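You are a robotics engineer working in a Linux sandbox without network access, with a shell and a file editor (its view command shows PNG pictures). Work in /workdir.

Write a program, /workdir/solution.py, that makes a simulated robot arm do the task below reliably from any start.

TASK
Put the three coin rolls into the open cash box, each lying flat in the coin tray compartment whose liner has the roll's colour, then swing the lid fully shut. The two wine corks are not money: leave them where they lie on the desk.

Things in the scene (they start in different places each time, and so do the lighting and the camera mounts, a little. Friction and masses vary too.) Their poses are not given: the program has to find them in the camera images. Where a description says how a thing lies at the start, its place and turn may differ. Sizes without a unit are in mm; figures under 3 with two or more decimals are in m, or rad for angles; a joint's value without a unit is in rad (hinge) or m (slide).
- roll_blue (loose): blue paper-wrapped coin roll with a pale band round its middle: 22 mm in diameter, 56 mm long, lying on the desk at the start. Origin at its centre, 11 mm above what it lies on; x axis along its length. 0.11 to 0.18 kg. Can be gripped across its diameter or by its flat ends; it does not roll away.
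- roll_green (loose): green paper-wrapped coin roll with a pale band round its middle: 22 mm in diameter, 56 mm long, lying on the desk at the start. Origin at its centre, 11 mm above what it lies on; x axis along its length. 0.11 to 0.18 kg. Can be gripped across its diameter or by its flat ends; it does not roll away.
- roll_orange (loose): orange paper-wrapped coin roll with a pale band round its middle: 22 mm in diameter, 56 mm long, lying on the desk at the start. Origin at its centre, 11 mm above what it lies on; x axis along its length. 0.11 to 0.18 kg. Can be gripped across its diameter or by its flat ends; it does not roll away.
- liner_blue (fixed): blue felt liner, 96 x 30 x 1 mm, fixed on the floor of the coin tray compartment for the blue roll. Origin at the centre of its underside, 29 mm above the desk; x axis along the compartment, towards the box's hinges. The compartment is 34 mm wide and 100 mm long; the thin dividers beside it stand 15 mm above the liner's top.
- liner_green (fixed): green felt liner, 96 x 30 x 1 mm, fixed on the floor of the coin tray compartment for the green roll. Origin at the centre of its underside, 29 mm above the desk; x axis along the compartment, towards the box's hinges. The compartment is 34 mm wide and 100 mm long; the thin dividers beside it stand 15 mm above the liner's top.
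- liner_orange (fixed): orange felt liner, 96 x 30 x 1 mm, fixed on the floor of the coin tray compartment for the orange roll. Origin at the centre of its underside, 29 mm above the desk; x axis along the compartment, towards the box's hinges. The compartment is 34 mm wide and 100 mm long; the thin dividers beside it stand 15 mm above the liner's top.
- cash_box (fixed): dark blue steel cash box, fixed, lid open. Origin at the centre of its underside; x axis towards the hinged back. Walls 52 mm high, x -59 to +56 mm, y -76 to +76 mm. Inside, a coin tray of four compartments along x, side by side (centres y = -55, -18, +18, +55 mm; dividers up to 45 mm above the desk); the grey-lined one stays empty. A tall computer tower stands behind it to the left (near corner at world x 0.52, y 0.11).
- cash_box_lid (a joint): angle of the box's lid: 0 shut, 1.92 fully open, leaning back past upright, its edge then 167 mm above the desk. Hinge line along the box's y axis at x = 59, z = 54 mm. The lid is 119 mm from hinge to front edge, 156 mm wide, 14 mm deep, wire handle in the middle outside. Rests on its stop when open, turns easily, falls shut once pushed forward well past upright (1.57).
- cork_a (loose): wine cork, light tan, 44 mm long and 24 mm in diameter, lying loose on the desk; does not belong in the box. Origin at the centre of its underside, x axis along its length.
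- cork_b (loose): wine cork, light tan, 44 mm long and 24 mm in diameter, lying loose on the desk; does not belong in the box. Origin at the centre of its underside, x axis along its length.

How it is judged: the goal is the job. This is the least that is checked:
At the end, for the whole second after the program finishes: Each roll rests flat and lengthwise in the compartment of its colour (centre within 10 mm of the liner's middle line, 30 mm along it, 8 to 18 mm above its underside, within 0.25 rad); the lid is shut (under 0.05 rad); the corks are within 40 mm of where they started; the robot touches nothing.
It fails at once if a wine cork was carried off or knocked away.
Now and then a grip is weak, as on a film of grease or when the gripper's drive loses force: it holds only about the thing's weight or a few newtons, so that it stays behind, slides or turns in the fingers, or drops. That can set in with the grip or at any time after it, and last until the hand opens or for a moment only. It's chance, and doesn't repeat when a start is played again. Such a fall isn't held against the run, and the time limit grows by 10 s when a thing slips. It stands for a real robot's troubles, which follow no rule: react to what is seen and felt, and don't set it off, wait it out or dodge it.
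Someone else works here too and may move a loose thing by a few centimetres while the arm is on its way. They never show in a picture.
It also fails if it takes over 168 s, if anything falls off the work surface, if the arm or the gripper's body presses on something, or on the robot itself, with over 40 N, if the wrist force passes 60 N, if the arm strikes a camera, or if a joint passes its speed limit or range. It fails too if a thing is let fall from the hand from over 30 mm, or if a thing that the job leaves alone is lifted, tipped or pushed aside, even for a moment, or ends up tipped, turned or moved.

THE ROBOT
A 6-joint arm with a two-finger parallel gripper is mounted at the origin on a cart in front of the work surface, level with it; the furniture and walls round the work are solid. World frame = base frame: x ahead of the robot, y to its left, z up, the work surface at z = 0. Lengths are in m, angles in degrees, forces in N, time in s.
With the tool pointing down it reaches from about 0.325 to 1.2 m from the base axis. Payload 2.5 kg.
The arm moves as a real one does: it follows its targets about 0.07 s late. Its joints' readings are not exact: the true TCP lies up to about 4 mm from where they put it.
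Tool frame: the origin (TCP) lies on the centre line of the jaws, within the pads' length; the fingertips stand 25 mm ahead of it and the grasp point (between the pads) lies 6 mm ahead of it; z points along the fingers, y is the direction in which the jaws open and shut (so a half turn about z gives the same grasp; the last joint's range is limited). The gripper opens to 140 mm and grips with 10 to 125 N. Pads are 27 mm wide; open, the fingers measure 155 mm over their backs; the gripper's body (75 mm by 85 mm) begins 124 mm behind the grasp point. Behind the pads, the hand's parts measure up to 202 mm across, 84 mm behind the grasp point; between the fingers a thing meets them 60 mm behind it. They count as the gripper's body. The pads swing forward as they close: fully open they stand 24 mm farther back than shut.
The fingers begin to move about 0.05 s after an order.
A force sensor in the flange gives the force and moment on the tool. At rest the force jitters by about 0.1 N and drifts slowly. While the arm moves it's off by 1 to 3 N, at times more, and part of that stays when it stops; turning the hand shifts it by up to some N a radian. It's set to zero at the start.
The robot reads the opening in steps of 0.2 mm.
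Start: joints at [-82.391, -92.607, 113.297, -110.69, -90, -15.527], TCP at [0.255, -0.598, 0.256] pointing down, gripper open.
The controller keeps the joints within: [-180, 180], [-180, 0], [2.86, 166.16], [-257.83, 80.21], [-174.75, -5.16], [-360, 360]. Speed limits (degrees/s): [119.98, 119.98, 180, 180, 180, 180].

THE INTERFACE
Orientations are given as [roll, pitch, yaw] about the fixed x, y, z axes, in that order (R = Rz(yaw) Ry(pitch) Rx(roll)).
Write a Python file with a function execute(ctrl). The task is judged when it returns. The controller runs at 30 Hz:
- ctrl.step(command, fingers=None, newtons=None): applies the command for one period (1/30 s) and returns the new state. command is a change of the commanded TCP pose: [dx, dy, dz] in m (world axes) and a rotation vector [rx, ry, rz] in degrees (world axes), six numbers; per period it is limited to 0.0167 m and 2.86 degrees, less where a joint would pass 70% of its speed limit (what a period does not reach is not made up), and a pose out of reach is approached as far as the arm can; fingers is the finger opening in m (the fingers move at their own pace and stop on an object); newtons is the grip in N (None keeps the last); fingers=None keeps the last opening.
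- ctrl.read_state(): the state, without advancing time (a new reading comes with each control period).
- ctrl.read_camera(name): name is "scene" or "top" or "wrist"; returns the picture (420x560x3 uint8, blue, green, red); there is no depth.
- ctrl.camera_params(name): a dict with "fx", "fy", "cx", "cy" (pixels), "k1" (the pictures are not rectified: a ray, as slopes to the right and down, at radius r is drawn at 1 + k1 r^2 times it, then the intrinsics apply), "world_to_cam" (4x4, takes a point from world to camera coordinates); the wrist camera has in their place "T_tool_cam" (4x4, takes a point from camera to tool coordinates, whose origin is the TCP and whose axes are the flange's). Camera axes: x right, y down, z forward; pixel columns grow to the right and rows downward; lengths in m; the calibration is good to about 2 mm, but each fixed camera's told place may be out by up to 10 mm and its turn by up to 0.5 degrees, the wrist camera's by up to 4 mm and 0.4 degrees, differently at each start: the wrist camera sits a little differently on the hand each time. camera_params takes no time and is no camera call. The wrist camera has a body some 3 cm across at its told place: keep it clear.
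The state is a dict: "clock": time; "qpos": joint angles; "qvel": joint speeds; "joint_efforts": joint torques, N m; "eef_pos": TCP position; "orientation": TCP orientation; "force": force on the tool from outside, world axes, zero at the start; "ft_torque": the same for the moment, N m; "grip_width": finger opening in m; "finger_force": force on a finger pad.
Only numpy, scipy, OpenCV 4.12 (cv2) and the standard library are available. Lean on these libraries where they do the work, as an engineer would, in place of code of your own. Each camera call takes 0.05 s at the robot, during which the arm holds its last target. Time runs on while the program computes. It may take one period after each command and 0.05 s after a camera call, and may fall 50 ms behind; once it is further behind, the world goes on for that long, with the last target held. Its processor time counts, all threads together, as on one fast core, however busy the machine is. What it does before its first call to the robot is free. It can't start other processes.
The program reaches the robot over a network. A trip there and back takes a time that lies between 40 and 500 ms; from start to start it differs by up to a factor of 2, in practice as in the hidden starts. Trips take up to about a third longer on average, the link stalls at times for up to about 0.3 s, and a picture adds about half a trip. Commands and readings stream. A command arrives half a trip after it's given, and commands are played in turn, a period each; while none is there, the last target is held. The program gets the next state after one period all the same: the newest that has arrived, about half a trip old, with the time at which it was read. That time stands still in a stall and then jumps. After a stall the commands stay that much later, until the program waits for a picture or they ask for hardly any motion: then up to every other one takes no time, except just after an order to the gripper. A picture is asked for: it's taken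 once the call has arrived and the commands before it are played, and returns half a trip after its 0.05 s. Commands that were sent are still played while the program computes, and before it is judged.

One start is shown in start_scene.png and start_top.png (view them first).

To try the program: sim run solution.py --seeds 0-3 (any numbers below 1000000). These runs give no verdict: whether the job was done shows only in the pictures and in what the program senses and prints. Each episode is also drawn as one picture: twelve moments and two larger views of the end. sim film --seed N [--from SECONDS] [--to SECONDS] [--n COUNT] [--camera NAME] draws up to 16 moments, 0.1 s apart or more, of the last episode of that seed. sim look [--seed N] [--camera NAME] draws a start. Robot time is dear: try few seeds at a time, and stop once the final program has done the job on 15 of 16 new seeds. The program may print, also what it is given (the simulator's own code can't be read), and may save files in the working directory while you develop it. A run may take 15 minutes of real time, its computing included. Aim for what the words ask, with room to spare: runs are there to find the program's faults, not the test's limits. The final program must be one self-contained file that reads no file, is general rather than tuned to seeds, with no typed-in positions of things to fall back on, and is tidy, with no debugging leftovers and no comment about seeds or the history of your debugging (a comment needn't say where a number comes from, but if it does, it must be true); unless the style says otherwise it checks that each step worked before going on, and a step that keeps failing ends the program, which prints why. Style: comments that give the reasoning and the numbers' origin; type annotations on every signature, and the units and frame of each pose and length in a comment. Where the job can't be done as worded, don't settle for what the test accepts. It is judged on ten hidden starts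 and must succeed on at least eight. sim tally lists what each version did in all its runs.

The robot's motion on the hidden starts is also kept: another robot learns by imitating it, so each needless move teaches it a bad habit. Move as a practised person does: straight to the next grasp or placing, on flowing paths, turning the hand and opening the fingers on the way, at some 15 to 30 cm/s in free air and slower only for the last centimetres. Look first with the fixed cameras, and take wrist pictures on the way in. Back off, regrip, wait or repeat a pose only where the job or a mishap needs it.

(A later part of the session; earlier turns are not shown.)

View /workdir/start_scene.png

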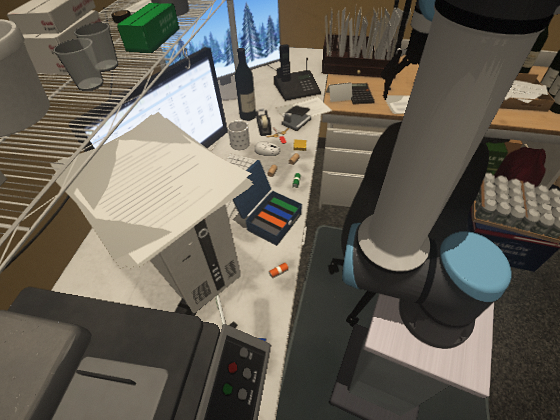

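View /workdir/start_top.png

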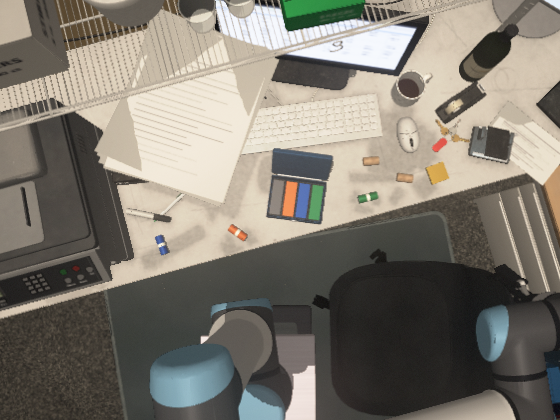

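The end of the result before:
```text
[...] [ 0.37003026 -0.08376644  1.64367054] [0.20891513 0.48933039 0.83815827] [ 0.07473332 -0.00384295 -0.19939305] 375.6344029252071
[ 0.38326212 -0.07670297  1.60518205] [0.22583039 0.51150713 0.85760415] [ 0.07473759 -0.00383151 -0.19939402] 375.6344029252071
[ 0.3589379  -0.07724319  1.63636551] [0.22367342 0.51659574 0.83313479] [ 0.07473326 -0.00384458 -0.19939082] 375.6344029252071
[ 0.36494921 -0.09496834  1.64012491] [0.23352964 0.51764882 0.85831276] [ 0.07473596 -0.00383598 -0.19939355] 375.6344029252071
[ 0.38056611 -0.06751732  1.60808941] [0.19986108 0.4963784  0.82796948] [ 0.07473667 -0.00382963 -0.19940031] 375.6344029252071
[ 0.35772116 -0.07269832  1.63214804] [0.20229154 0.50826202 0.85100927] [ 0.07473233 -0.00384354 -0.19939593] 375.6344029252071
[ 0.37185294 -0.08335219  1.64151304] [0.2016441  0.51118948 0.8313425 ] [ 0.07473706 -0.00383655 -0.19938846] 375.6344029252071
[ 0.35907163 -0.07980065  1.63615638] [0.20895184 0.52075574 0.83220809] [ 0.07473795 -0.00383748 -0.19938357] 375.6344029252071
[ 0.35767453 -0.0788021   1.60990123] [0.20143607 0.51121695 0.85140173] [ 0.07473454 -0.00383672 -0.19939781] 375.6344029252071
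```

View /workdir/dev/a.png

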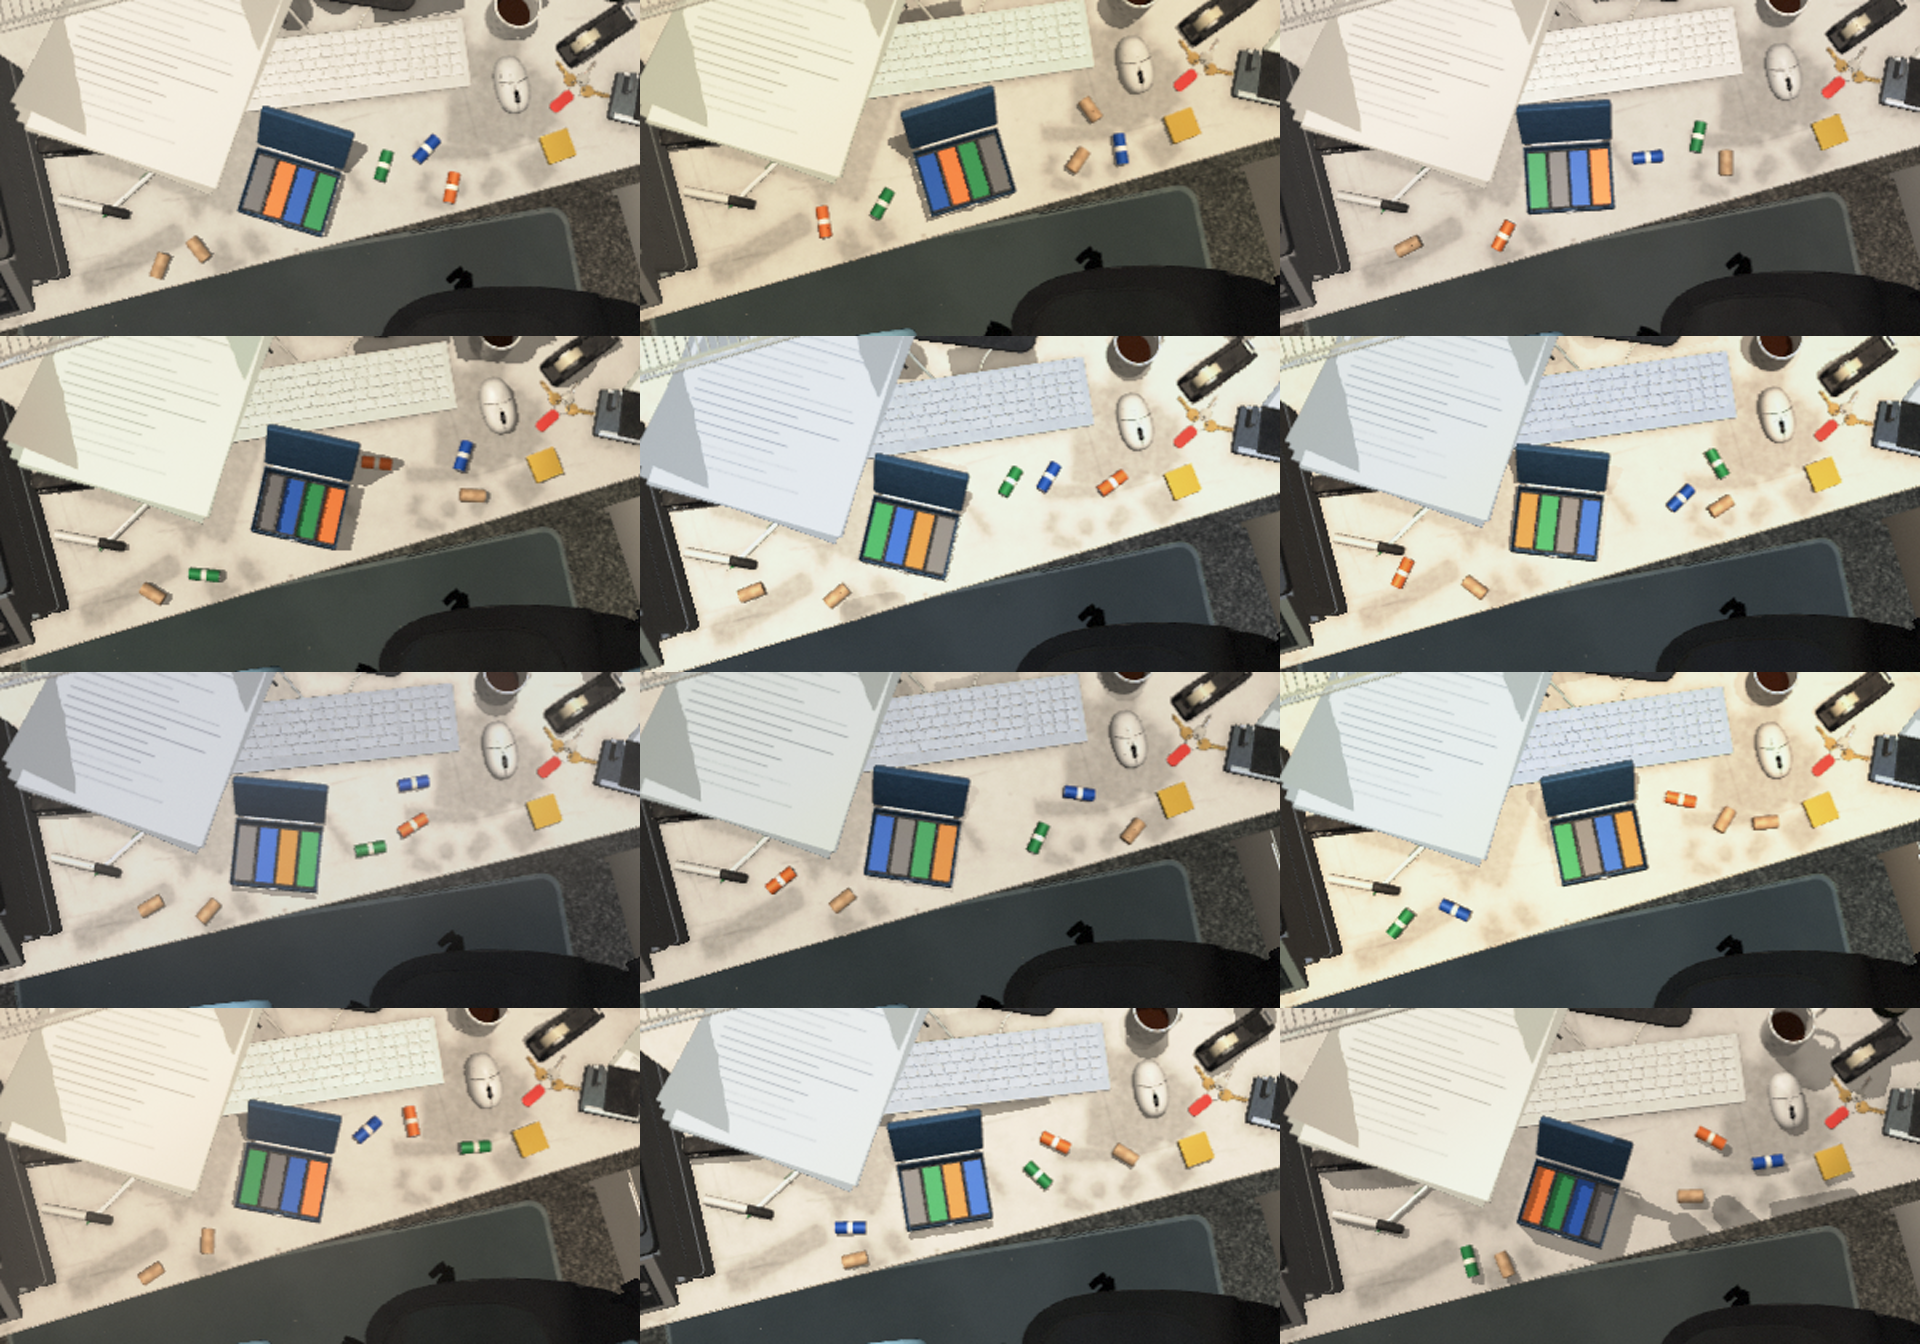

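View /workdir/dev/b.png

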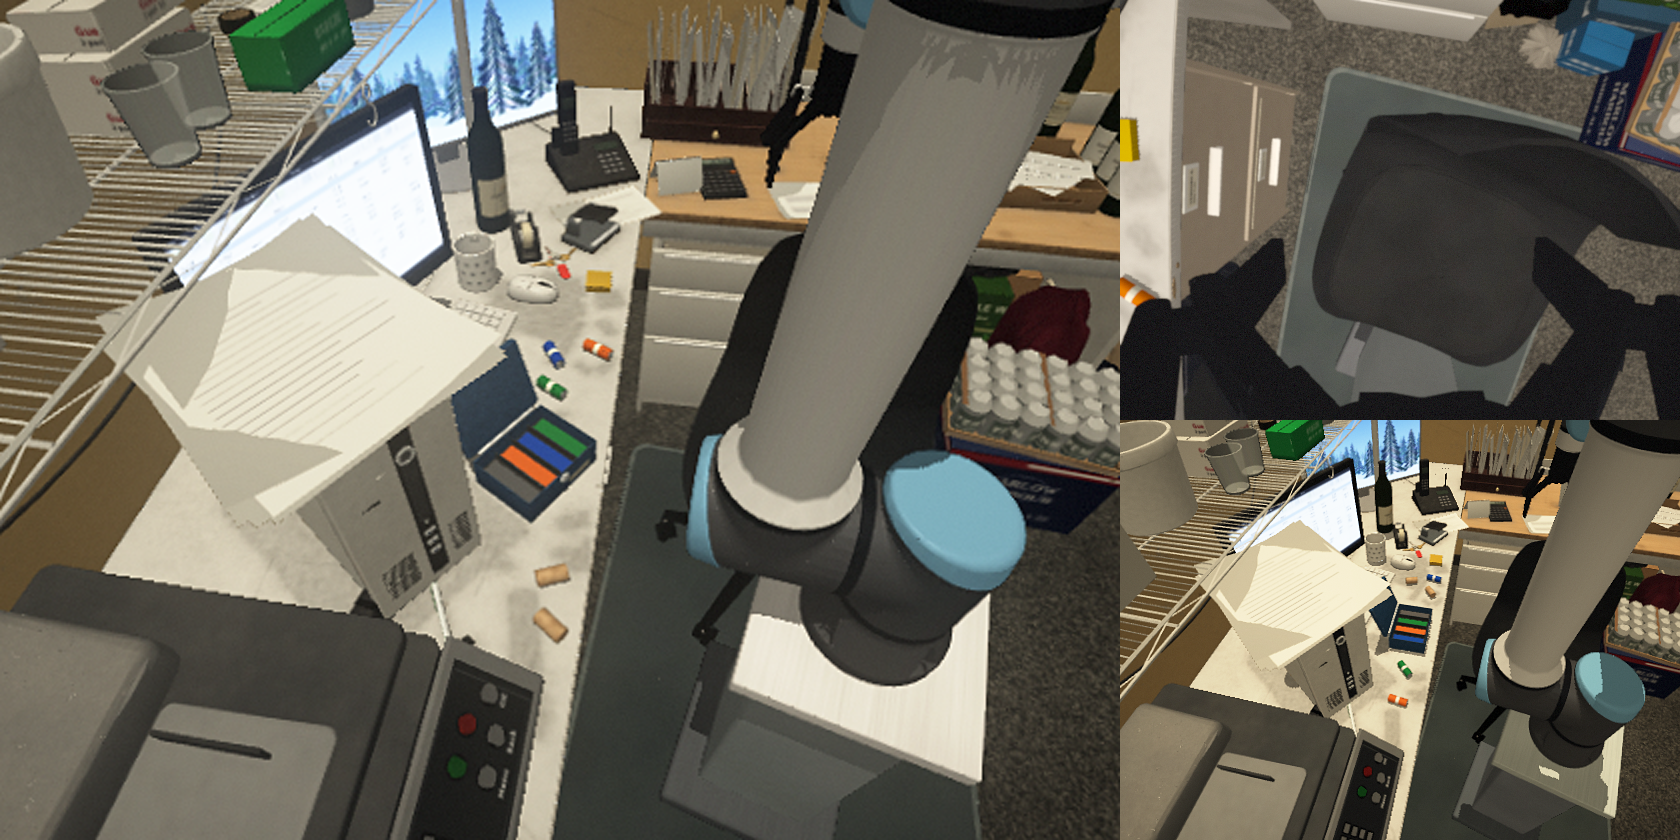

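```bash
cd /workdir; cat > dev/g.py <<'E'
import glob,pickle,cv2,numpy as np
ds=[pickle.load(open(f,'rb')) for f in sorted(glob.glob('/workdir/dev/cap_*.pkl'))]
def proj(p,P):
    T=p['world_to_cam'];c=P@T[:3,:3].T+T[:3,3];s=c[...,:2]/c[...,2:];s=s*(1+p['k1']*(s**2).sum(-1,keepdims=True))
    return s*[p['fx'],p['fy']]+[p['cx'],p['cy']]
def ray(p,uv):
    d=(np.array(uv,float)-[p['cx'],p['cy']])/[p['fx'],p['fy']];s=d.copy()
    for _ in range(9): s=d/(1+p['k1']*(s@s))
    T=np.linalg.inv(p['world_to_cam']);v=T[:3,:3]@[*s,1];return T[:3,3],v/np.linalg.norm(v)
def tri(rs):
    A=sum(np.eye(3)-np.outer(v,v) for o,v in rs);b=sum((np.eye(3)-np.outer(v,v))@o for o,v in rs);x=np.linalg.solve(A,b)
    return x.round(3),[round(np.linalg.norm(np.cross(x-o,v)),4) for o,v in rs]
def ortho(im,p,z,x0=.2,x1=.9,y0=-.7,y1=.7,r=.001):
    X,Y=np.meshgrid(np.arange(x1,x0,-r),np.arange(y1,y0,-r),indexing='ij')
    uv=proj(p,np.stack([X,Y,X*0+z],-1)).astype('f4');o=cv2.remap(im,uv[...,0],uv[...,1],cv2.INTER_CUBIC)
    for x in np.arange(x0,x1,.1): cv2.line(o,(0,int((x1-x)/r)),(5000,int((x1-x)/r)),(0,0,255),1);cv2.putText(o,'%.1f'%x,(0,int((x1-x)/r)),0,.5,(0,255,255))
    for y in np.arange(y0,y1,.1): cv2.line(o,(int((y1-y)/r),0),(int((y1-y)/r),5000),(0,0,255),1);cv2.putText(o,'%.1f'%y,(int((y1-y)/r),15),0,.5,(0,255,255))
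    return o
if __name__=='__main__':
    cv2.imwrite('dev/a.png',np.vstack([ortho(ds[0]['top'],ds[0]['top_p'],0),np.min([ortho(d['top'],d['top_p'],0.01) for d in ds],0)]))
    cv2.imwrite('dev/b.png',cv2.resize(ds[0]['top'],None,fx=3,fy=3,interpolation=cv2.INTER_CUBIC))
    cv2.imwrite('dev/c.png',cv2.resize(ds[0]['scene'],None,fx=3,fy=3,interpolation=cv2.INTER_CUBIC))
E
python3 dev/g.py
```

View /workdir/dev/a.png

View /workdir/dev/b.png

View /workdir/dev/c.png

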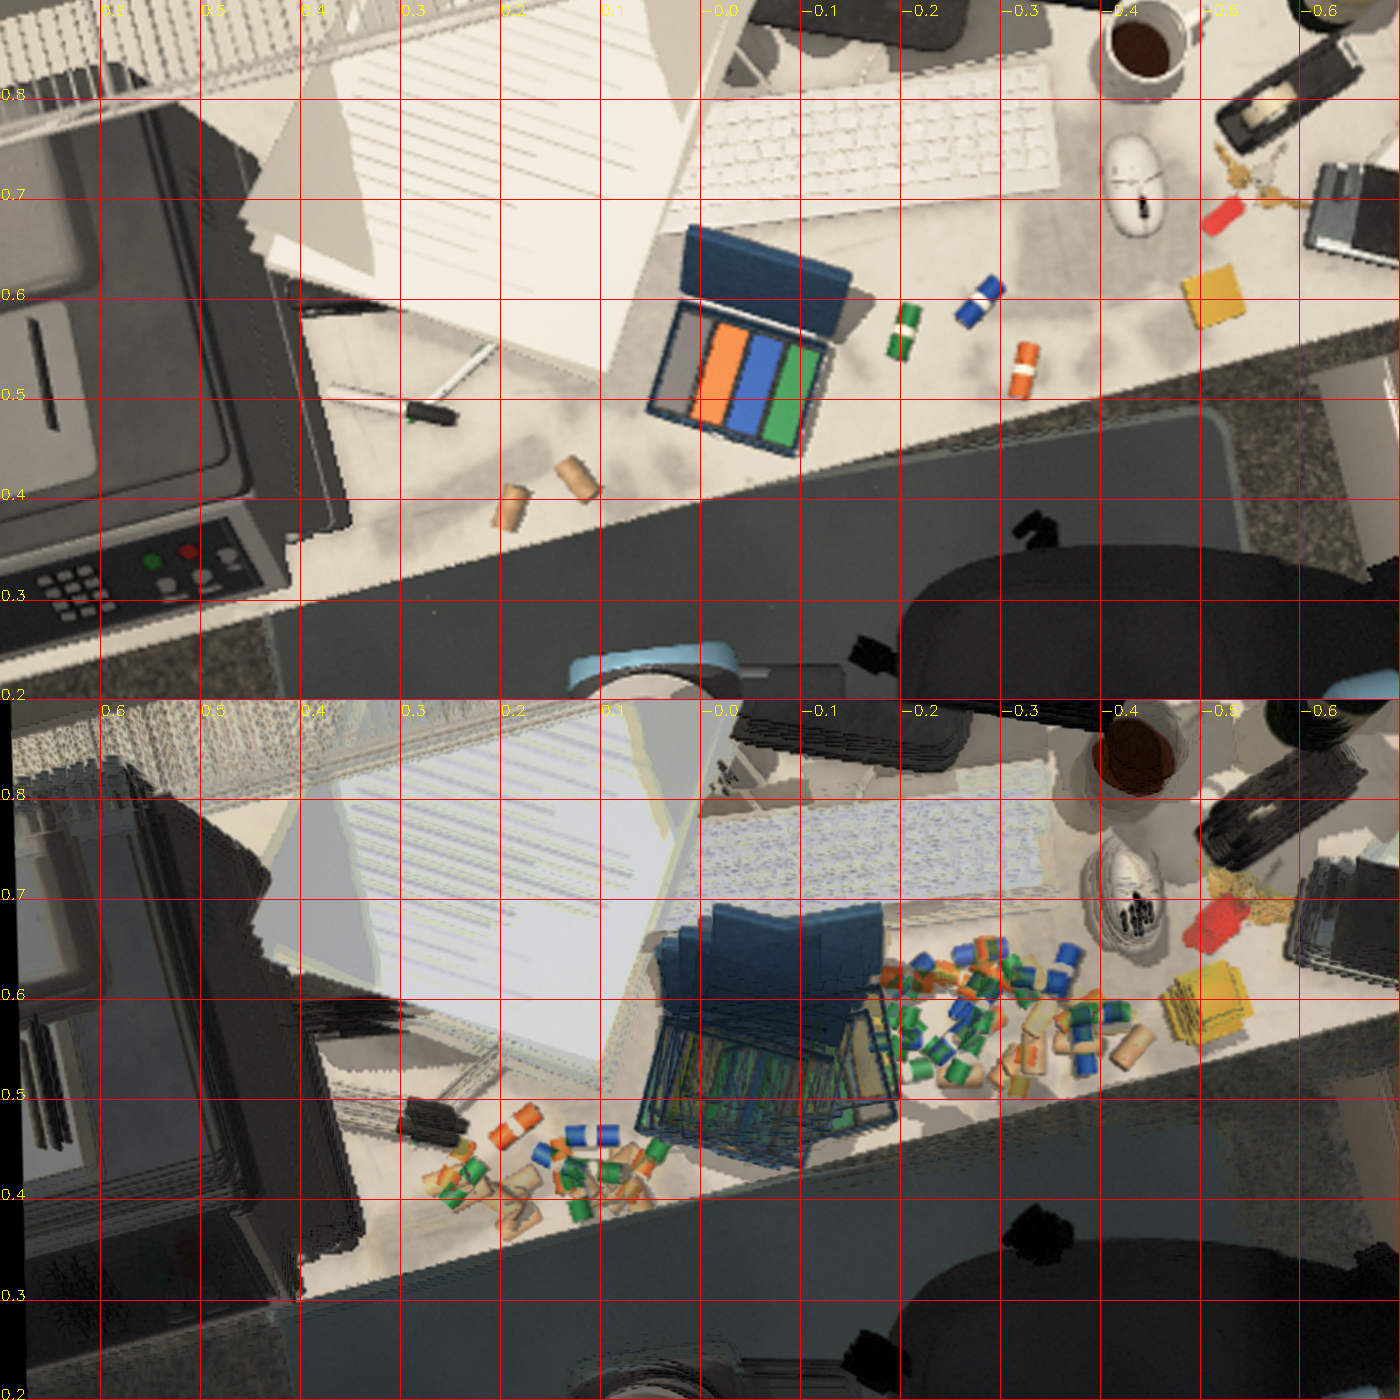

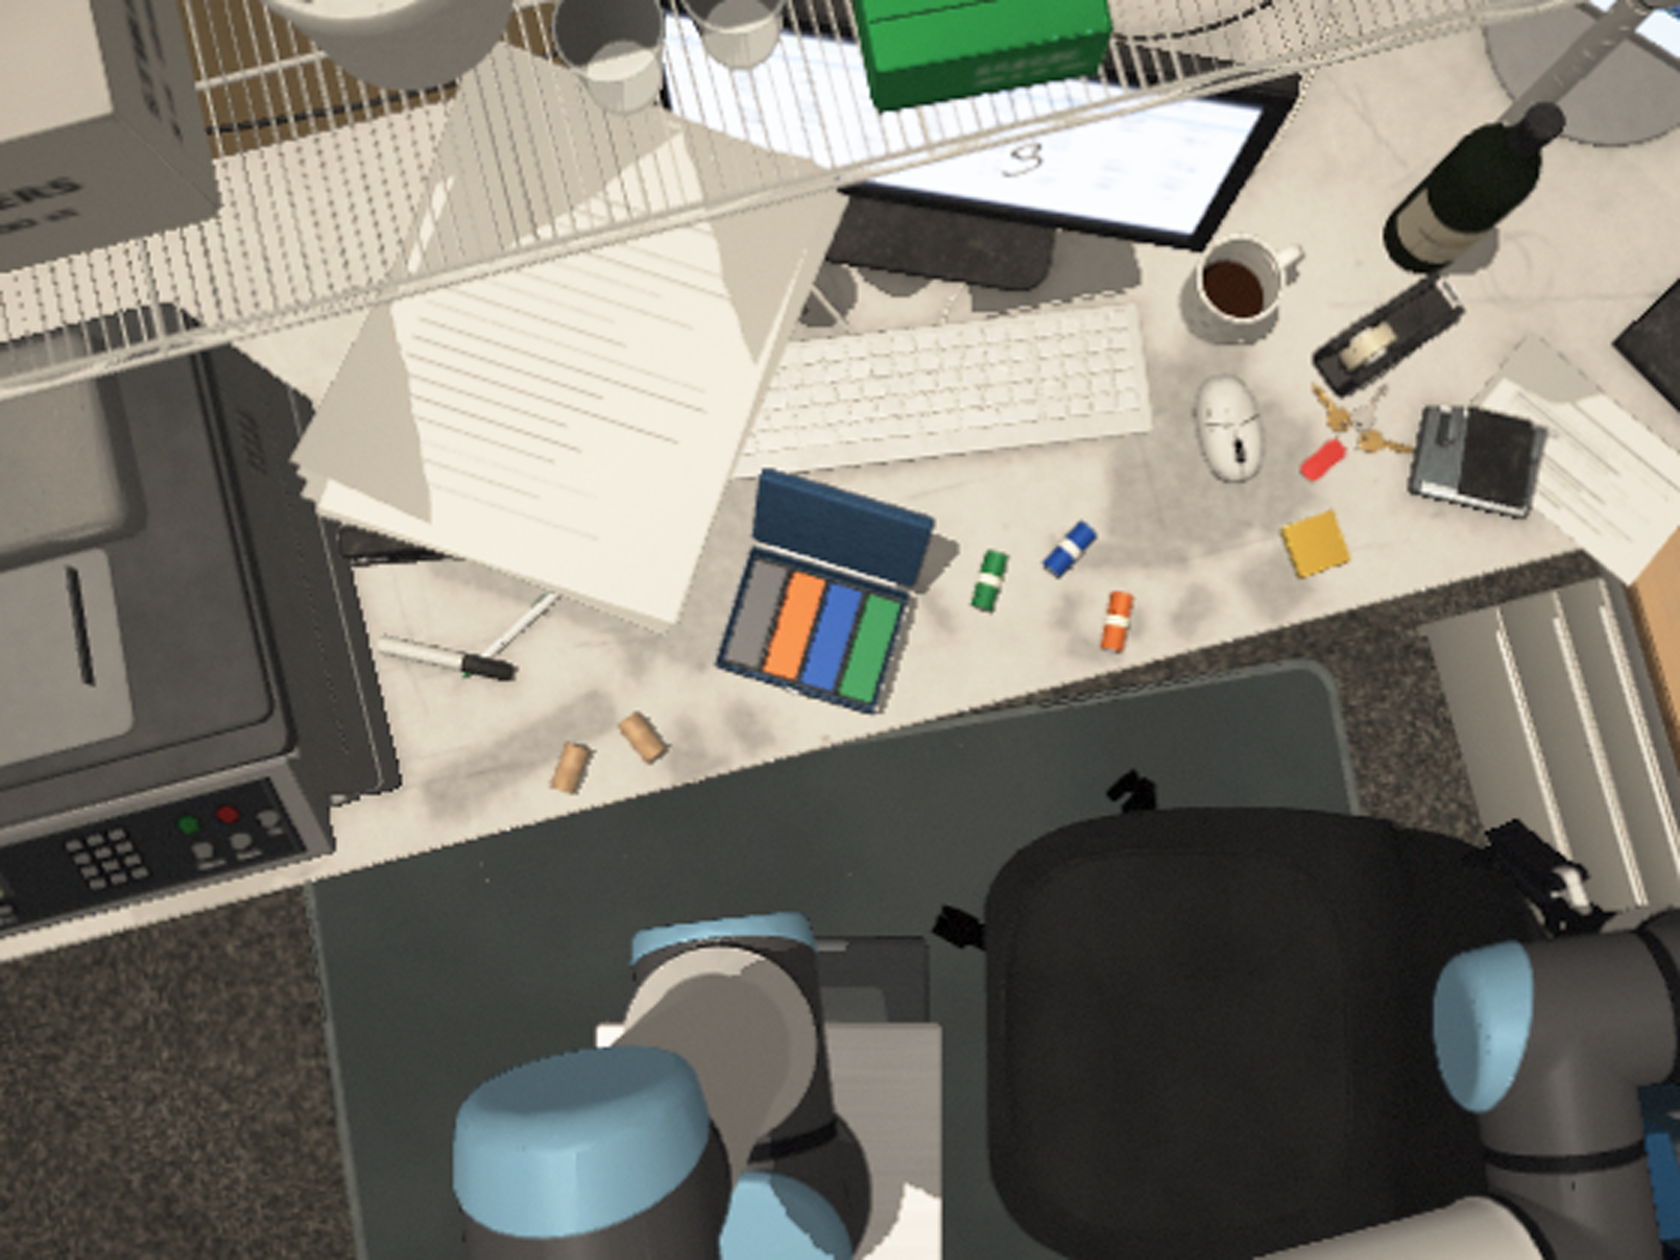

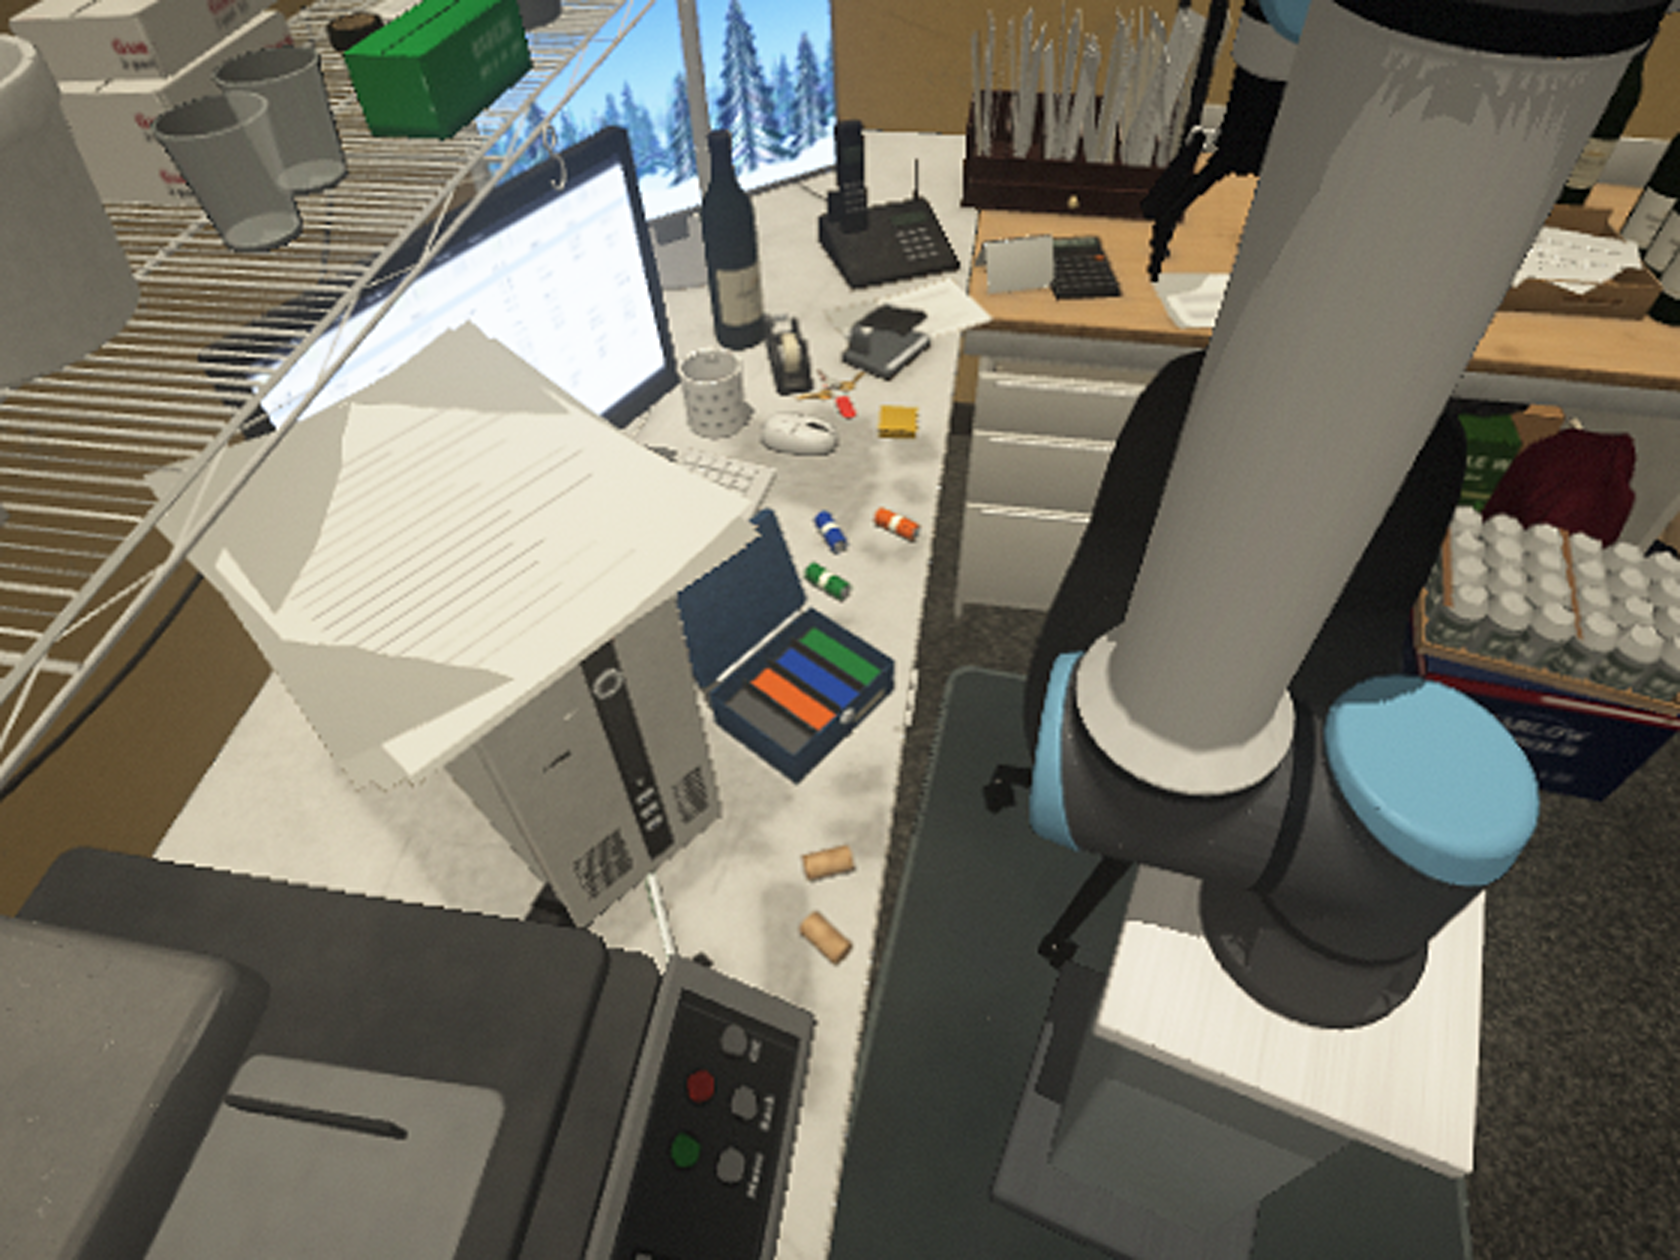

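```bash
cd /workdir; cat > dev/t.py <<'E'
from g import *
d=ds[0]
f=lambda u:(np.array(u)+.5)/3-.5
def T(n,a,b): print(n,tri([ray(d['top_p'],f(a)),ray(d['scene_p'],f(b))]))
def G(n,b,z=0,c='scene_p'):
    o,v=ray(d[c],f(b));print(n,(o+v*(z-o[2])/v[2]).round(3))
T('paper near',(668,633),(760,535));T('paper near top',(676,622),(757,503))
T('paper left',(318,512),(410,778));T('paper left2',(326,482),(383,748));T('papertri',(430,521),(513,680))
T('paper far r',(845,195),(470,322))
G('tower',(720,818));G('tower',(583,928))
T('printer top corner',(292,752),(605,945));T('printer panel',(332,850),(815,1018));T('pan2',(295,760),(675,957));T('red',(227,815),(701,1086))
T('hook',(1020,172),(558,185));T('green box',(878,110),(447,138));T('bottle',(1545,120),(718,135))
T('lid',(933,520),(770,510));T('mouse',(1238,450),(815,425))
T('printer back',(195,310),(65,850))
# FK
def fk(q):
    a=[0,-.6127,-.57155,0,0,0];dd=[.1807,0,0,.17415,.11985,.11655];al=np.radians([90,0,0,90,-90,0]);M=np.diag([-1.,-1,1,1]);o=[]
    for i in range(6):
        c,s=np.cos(q[i]),np.sin(q[i]);ca,sa=np.cos(al[i]),np.sin(al[i])
        M=M@np.array([[c,-s*ca,s*sa,a[i]*c],[s,c*ca,-c*sa,a[i]*s],[0,sa,ca,dd[i]],[0,0,0,1]]);o.append(M)
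    return o
for M in fk(np.radians(d['s']['qpos'])): print(M[:3,3].round(4))
print(M.round(3))
E
cd dev; python3 t.py
```

```text
paper near (array([0.483, 0.061, 0.349]), [np.float64(0.0074), np.float64(0.0074)])
paper near top (array([0.489, 0.053, 0.37 ]), [np.float64(0.0082), np.float64(0.0082)])
paper left (array([0.577, 0.322, 0.351]), [np.float64(0.0047), np.float64(0.0047)])
paper left2 (array([0.598, 0.314, 0.359]), [np.float64(0.004), np.float64(0.004)])
papertri (array([0.568, 0.238, 0.348]), [np.float64(0.0071), np.float64(0.0071)])
paper far r (array([ 0.819, -0.066,  0.366]), [np.float64(0.0022), np.float64(0.0022)])
tower [0.524 0.112 0.   ]
tower [0.584 0.26  0.   ]
printer top corner (array([0.41 , 0.35 , 0.337]), [np.float64(0.0097), np.float64(0.0097)])
printer panel (array([0.32 , 0.329, 0.272]), [np.float64(0.0078), np.float64(0.0078)])
pan2 (array([0.392, 0.344, 0.322]), [np.float64(0.0055), np.float64(0.0055)])
red (array([0.349, 0.396, 0.316]), [np.float64(0.0067), np.float64(0.0067)])
hook (array([ 0.806, -0.194,  0.433]), [np.float64(0.0053), np.float64(0.0053)])
green box (array([ 0.819, -0.092,  0.514]), [np.float64(0.0061), np.float64(0.0061)])
bottle (array([ 0.9  , -0.629,  0.291]), [np.float64(0.0064), np.float64(0.0064)])
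lid (array([ 0.596, -0.146,  0.155]), [np.float64(0.0083), np.float64(0.0083)])
mouse (array([ 0.684, -0.438,  0.024]), [np.float64(0.0059), np.float64(0.0059)])
printer back (array([0.742, 0.434, 0.332]), [np.float64(0.0042), np.float64(0.0042)])
[0.     0.     0.1807]
[-0.0037  0.0276  0.7928]
[ 0.0671 -0.5024  0.5908]
[ 0.2397 -0.4793  0.5908]
[ 0.2556 -0.5981  0.5908]
[ 0.2556 -0.5981  0.4743]
[[-0.92  -0.393 -0.     0.256]
 [-0.393  0.92   0.    -0.598]
 [ 0.     0.    -1.     0.474]
 [ 0.     0.     0.     1.   ]]
```

```bash
cd /workdir; cat > dev/ex.py <<'E'
import numpy as np, cv2, pickle, time
from scipy.spatial.transform import Rotation as Ro
def execute(ctrl):
    s=ctrl.read_state(); cur=np.array([*s['eef_pos'],s['orientation'][2]]); out=[]
    def go(p,f=None,T=None):
        nonlocal cur
        p=np.array(p,float);d=p-cur;n=int(30*(T or max(.6,np.linalg.norm(d[:3])/.15,abs(d[3])/40)))
        u=np.linspace(0,1,n+1);u=np.diff(3*u**2-2*u**3)
        for k in u: s=ctrl.step([*(d[:3]*k),0,0,d[3]*k],f,40)
        cur=p
    def pic(tag):
        im=ctrl.read_camera('wrist');s=ctrl.read_state();print(tag,s['clock'],((s['eef_pos']-cur[:3])*1e3).round(2),s['orientation'].round(2),s['grip_width'],s['force'].round(1))
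        out.append(dict(tag=tag,im=im,s=s,p=ctrl.camera_params('wrist'),scene=ctrl.read_camera('scene'),sp=ctrl.camera_params('scene')))
    go([.45,-.26,.25,0]);pic('survey')
    go([.47,-.26,.15,0],.075);pic('s75')
    go([.53,-.32,.08,-90],.075);pic('hover75')
    go([.53,-.32,.08,-8],.045);pic('hover45')
    go([.50,-.09,.11,-19],.022);pic('box22')
    go([.49,-.09,.11,-109],.056);pic('box56')
    go([.45,-.2,.11,-60],.0)
    go([.53,-.42,.06,0],.022);pic('touch')
    go([.53,-.42,.032,0]);
    for i in range(12): s=ctrl.step([0]*6)
    f0=s['force'][2]
    for i in range(120):
        s=ctrl.step([0,0,-.0001,0,0,0]);cur[2]-=.0001
        if s['force'][2]-f0>1: print(round(cur[2],4),s['eef_pos'][2].round(5),(s['force'][2]-f0).round(1))
        if s['force'][2]-f0>8:break
    for i in range(10): s=ctrl.step([0]*6);print(round(cur[2],4),s['eef_pos'][2].round(5),(s['force'][2]-f0).round(1))
    go([.53,-.42,.08,0])
    print([(round(s['clock'],2),round(s['grip_width'],4)) for s in [ctrl.step([0]*6,.075) for i in range(28)]])
    pickle.dump(out,open("/workdir/dev/ex_%d.pkl"%(time.time()*1000),"wb"))
E
sim run dev/ex.py --seeds 0; cat > dev/v2.py <<'E'
import glob,pickle,cv2,numpy as np
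o=pickle.load(open(sorted(glob.glob('dev/ex_*.pkl'))[-1],'rb'))
t=[d['im'] for d in o[:6]]+[cv2.resize(o[i]['scene'][80:290,140:420],None,fx=2,fy=2) for i in (2,4,5)]
cv2.imwrite('dev/a.png',np.vstack([np.hstack(t[i:i+3]) for i in range(0,9,3)]))
E
python3 dev/v2.py; ls pics
```

View /workdir/dev/a.png

```text
seed 0: ran (25.32 s)
  peaks (forces smoothed over 0.04 s; joint_speed as a share of its limit): {'wrist_N': 32.89, 'joint_speed': 0.43}
  printed:
    survey 2.8333 [0.03 0.05 0.01] [ 1.8e+02 -0.0e+00  1.0e-02] 0.140045 [-11.   -4.8  -0.4]
    s75 4.175 [-0.1   0.12 -0.28] [-1.7998e+02  2.0000e-02  0.0000e+00] 0.074925 [-10.9  -4.1   0.2]
    hover75 7.0583 [ 0.   -0.01 -0.03] [180.   0. -90.] 0.074925 [ 3.3 -1.2 -0.1]
    hover45 9.7833 [ 0.01 -0.01  0.  ] [-180.   -0.   -8.] 0.044955 [-10.3  -3.6   0. ]
    box22 11.9917 [0.01 0.09 0.04] [180.    -0.   -18.99] 0.022015 [-7.8 -2.  -0.3]
    box56 14.9 [-0.   -0.01  0.  ] [ 180.   -0. -109.] 0.056055 [ 6.6 -3.9 -0.4]
    touch 18.3917 [ 0.01 -0.09 -0.05] [-1.8e+02  0.0e+00 -1.0e-02] 0.022015 [-10.7  -4.6  -0.1]
    0.0256 0.02645 2.2
    0.0255 0.02641 4.7
    0.0254 0.02636 7.0
    0.0253 0.02634 9.5
    0.0253 0.0263 13.0
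    0.0253 0.02628 14.9
    0.0253 0.02626 17.8
    0.0253 0.02624 20.5
    0.0253 0.02623 23.1
    0.0253 0.02621 24.5
    0.0253 0.02621 25.7
    0.0253 0.02621 25.7
    0.0253 0.02621 25.7
    0.0253 0.02621 25.7
    [(22.93, 0.022), (22.95, 0.022), (22.99, 0.022), (23.02, 0.022), (23.04, 0.022), (23.07, 0.022), (23.12, 0.022), (23.15, 0.022), (23.18, 0.022), (23.22, 0.0261), (23.25, 0.034), (23.27, 0.0401), (23.32, 0.0507), (23.35, 0.059), (23.38, 0.0673), (23.42, 0.0738), (23.45, 0.0749), (23.49, 0.0749), (23.51, 0.0749), (23.54, 0.0749), (23.58, 0.0749), (23.62, 0.0749), (23.65, 0.0749), (23.68, 0.0749), (23.73, 0.0749), (23.75, 0.0749), (23.77, 0.0749), (23.8, 0.0749)]
seed 0 drawn, picture: /workdir/pics/film_13_0.png
1 run
film_13_0.png
look_1.png
look_2.png
look_3.png
look_4.png
```

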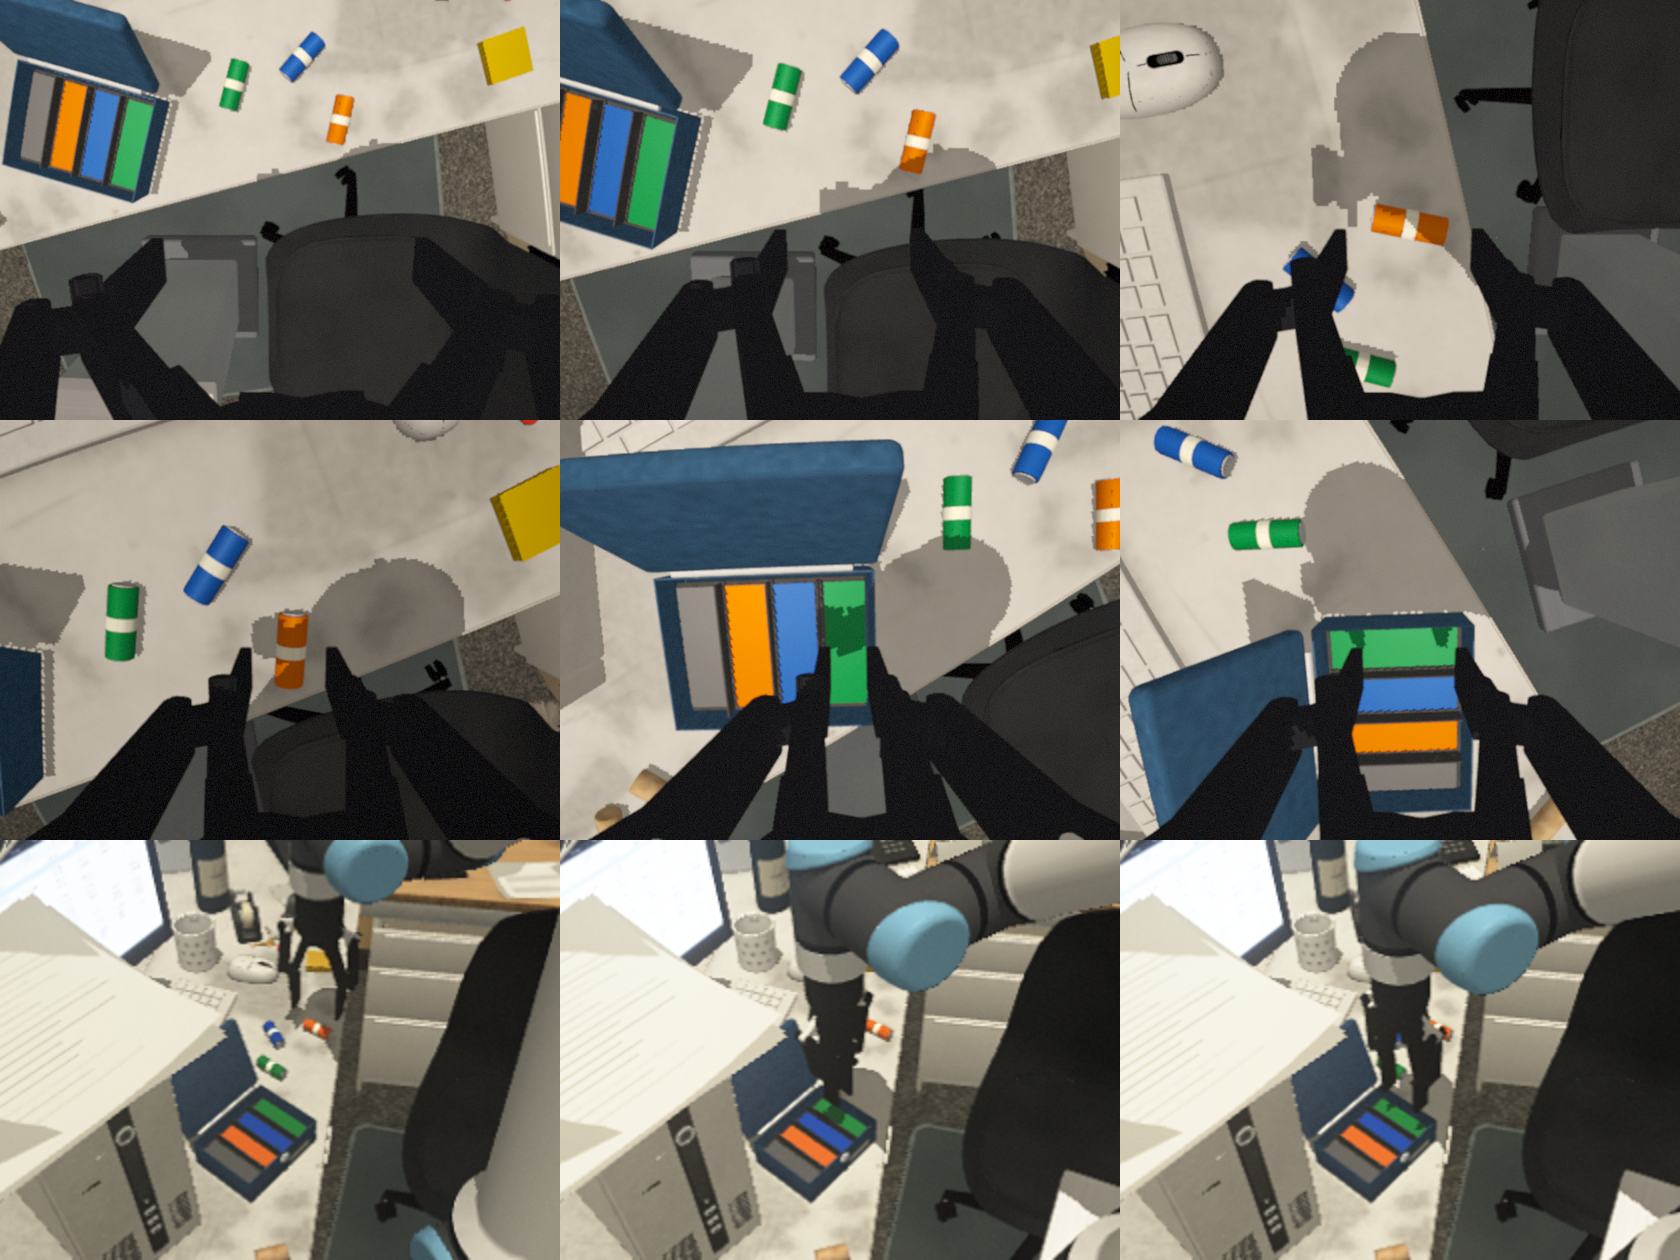

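```bash
cd /workdir/dev; cat > t2.py <<'E'
from g import *
from scipy.spatial.transform import Rotation as Ro
o=pickle.load(open(sorted(glob.glob('ex_*.pkl'))[-1],'rb'))
for d in o:
    p=dict(d['p']);p['world_to_cam']=np.linalg.inv(p['T_tool_cam']);w=d['s']['grip_width']
    sw=.1*(.9987-np.sqrt(1-((w/2-.005)/.1)**2))
    print(d['tag'],proj(p,np.array([[.0135,-w/2,.025-sw],[.0135,w/2,.025-sw],[-.0135,w/2,.025-sw]])).round(1).tolist())
g=o[2]['im'].max(2);print(g[225:235,215:230]);print(g[245,220:232],g[245,346:358])
def hs(im,pts):
    h=cv2.cvtColor(cv2.blur(im,(2,2)),cv2.COLOR_BGR2HSV);print({k:h[v[1],v[0]].tolist() for k,v in pts.items()})
hs(o[4]['im'],dict(lid=(200,90),wall=(200,302),ol=(185,220),bl=(235,200),gl=(285,260),gls=(285,210),grey=(140,220),groll=(397,70),band=(397,93),broll=(470,40),oroll=(548,75),cork=(90,362),desk=(450,110),shadow=(400,180),div=(210,200)))
hs(o[3]['im'],dict(osh=(290,255),bandsh=(290,232),note=(530,90)))
for d in ds[:1]: hs(d['top'],dict(lid=(280,175),ol=(264,208),bl=(277,212),gl=(289,216),gr=(331,187),band=(329,193),br=(360,178),orr=(373,202),cork=(190,256),desk=(230,230),note=(438,181),tag=(441,153)))
z=lambda im,a,b,c,e,k:cv2.resize(im[a:b,c:e],None,fx=k,fy=k,interpolation=cv2.INTER_CUBIC)
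gam=lambda i:(255*(i/255.)**.6).astype('u1')
cv2.imwrite('a.png',gam(np.vstack([np.hstack([z(o[4]['im'],130,330,90,330,3),z(o[5]['im'],180,380,160,400,3)]),np.hstack([z(o[2]['im'],190,290,210,330,6),z(o[3]['im'],180,280,230,350,6)])])))
E
python3 t2.py
```

View /workdir/dev/a.png

```text
survey [[164.0, 235.1], [413.5, 235.0], [409.7, 279.8]]
s75 [[226.5, 226.3], [350.1, 226.3], [348.3, 268.0]]
hover75 [[226.5, 226.3], [350.1, 226.3], [348.3, 268.0]]
hover45 [[251.7, 224.6], [324.8, 224.6], [323.6, 265.8]]
box22 [[270.4, 224.0], [306.0, 224.0], [305.4, 265.0]]
box56 [[242.5, 225.1], [334.0, 225.1], [332.6, 266.4]]
touch [[270.4, 224.0], [306.0, 224.0], [305.4, 265.0]]
[[188 189 191 192 192 196 196 197 198 200 199 198 178 143 125]
 [188 188 191 194 194 195 196 197 200 200 201 200 182 157 148]
 [185 185 186 185 188 191 191 193 194 198 200 203 196 190 191]
 [171 157 151 149 153 154 153 157 158 168 186 199 203 204 204]
 [123  97  88  87  89  89  90  86  94 111 147 184 201 204 204]
 [ 61  43  31  22  31  32  33  29  38  46 103 169 199 203 205]
 [ 26  21  26  18  21  18  12  24  24  20  88 161 197 202 203]
 [ 16  24  16  26  27  27  22  20  15  26  75 146 190 203 203]
 [ 15  26  21  19  16  12  23  16  25  16  70 141 185 201 203]
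 [ 20  24  18  24  24  26  26  19  28  20  69 139 184 202 204]]
[ 24  20  25  23  20  47 114 174 202 205 205 205] [130 132 134 130 102  59  31  20  18  21  17  21]
{'lid': [104, 126, 99], 'wall': [140, 36, 21], 'ol': [18, 255, 250], 'bl': [107, 158, 206], 'gl': [72, 204, 165], 'gls': [71, 205, 96], 'grey': [14, 26, 149], 'groll': [71, 210, 159], 'band': [22, 34, 255], 'broll': [107, 203, 177], 'oroll': [16, 255, 211], 'cork': [17, 116, 156], 'desk': [18, 28, 220], 'shadow': [19, 33, 145], 'div': [18, 27, 48]}
{'osh': [13, 255, 127], 'bandsh': [21, 48, 144], 'note': [24, 255, 185]}
{'lid': [103, 119, 77], 'ol': [12, 171, 248], 'bl': [110, 155, 193], 'gl': [67, 131, 165], 'gr': [67, 144, 145], 'band': [26, 21, 251], 'br': [110, 177, 166], 'orr': [11, 184, 238], 'cork': [15, 108, 208], 'desk': [20, 34, 222], 'note': [20, 173, 218], 'tag': [2, 184, 227]}
```

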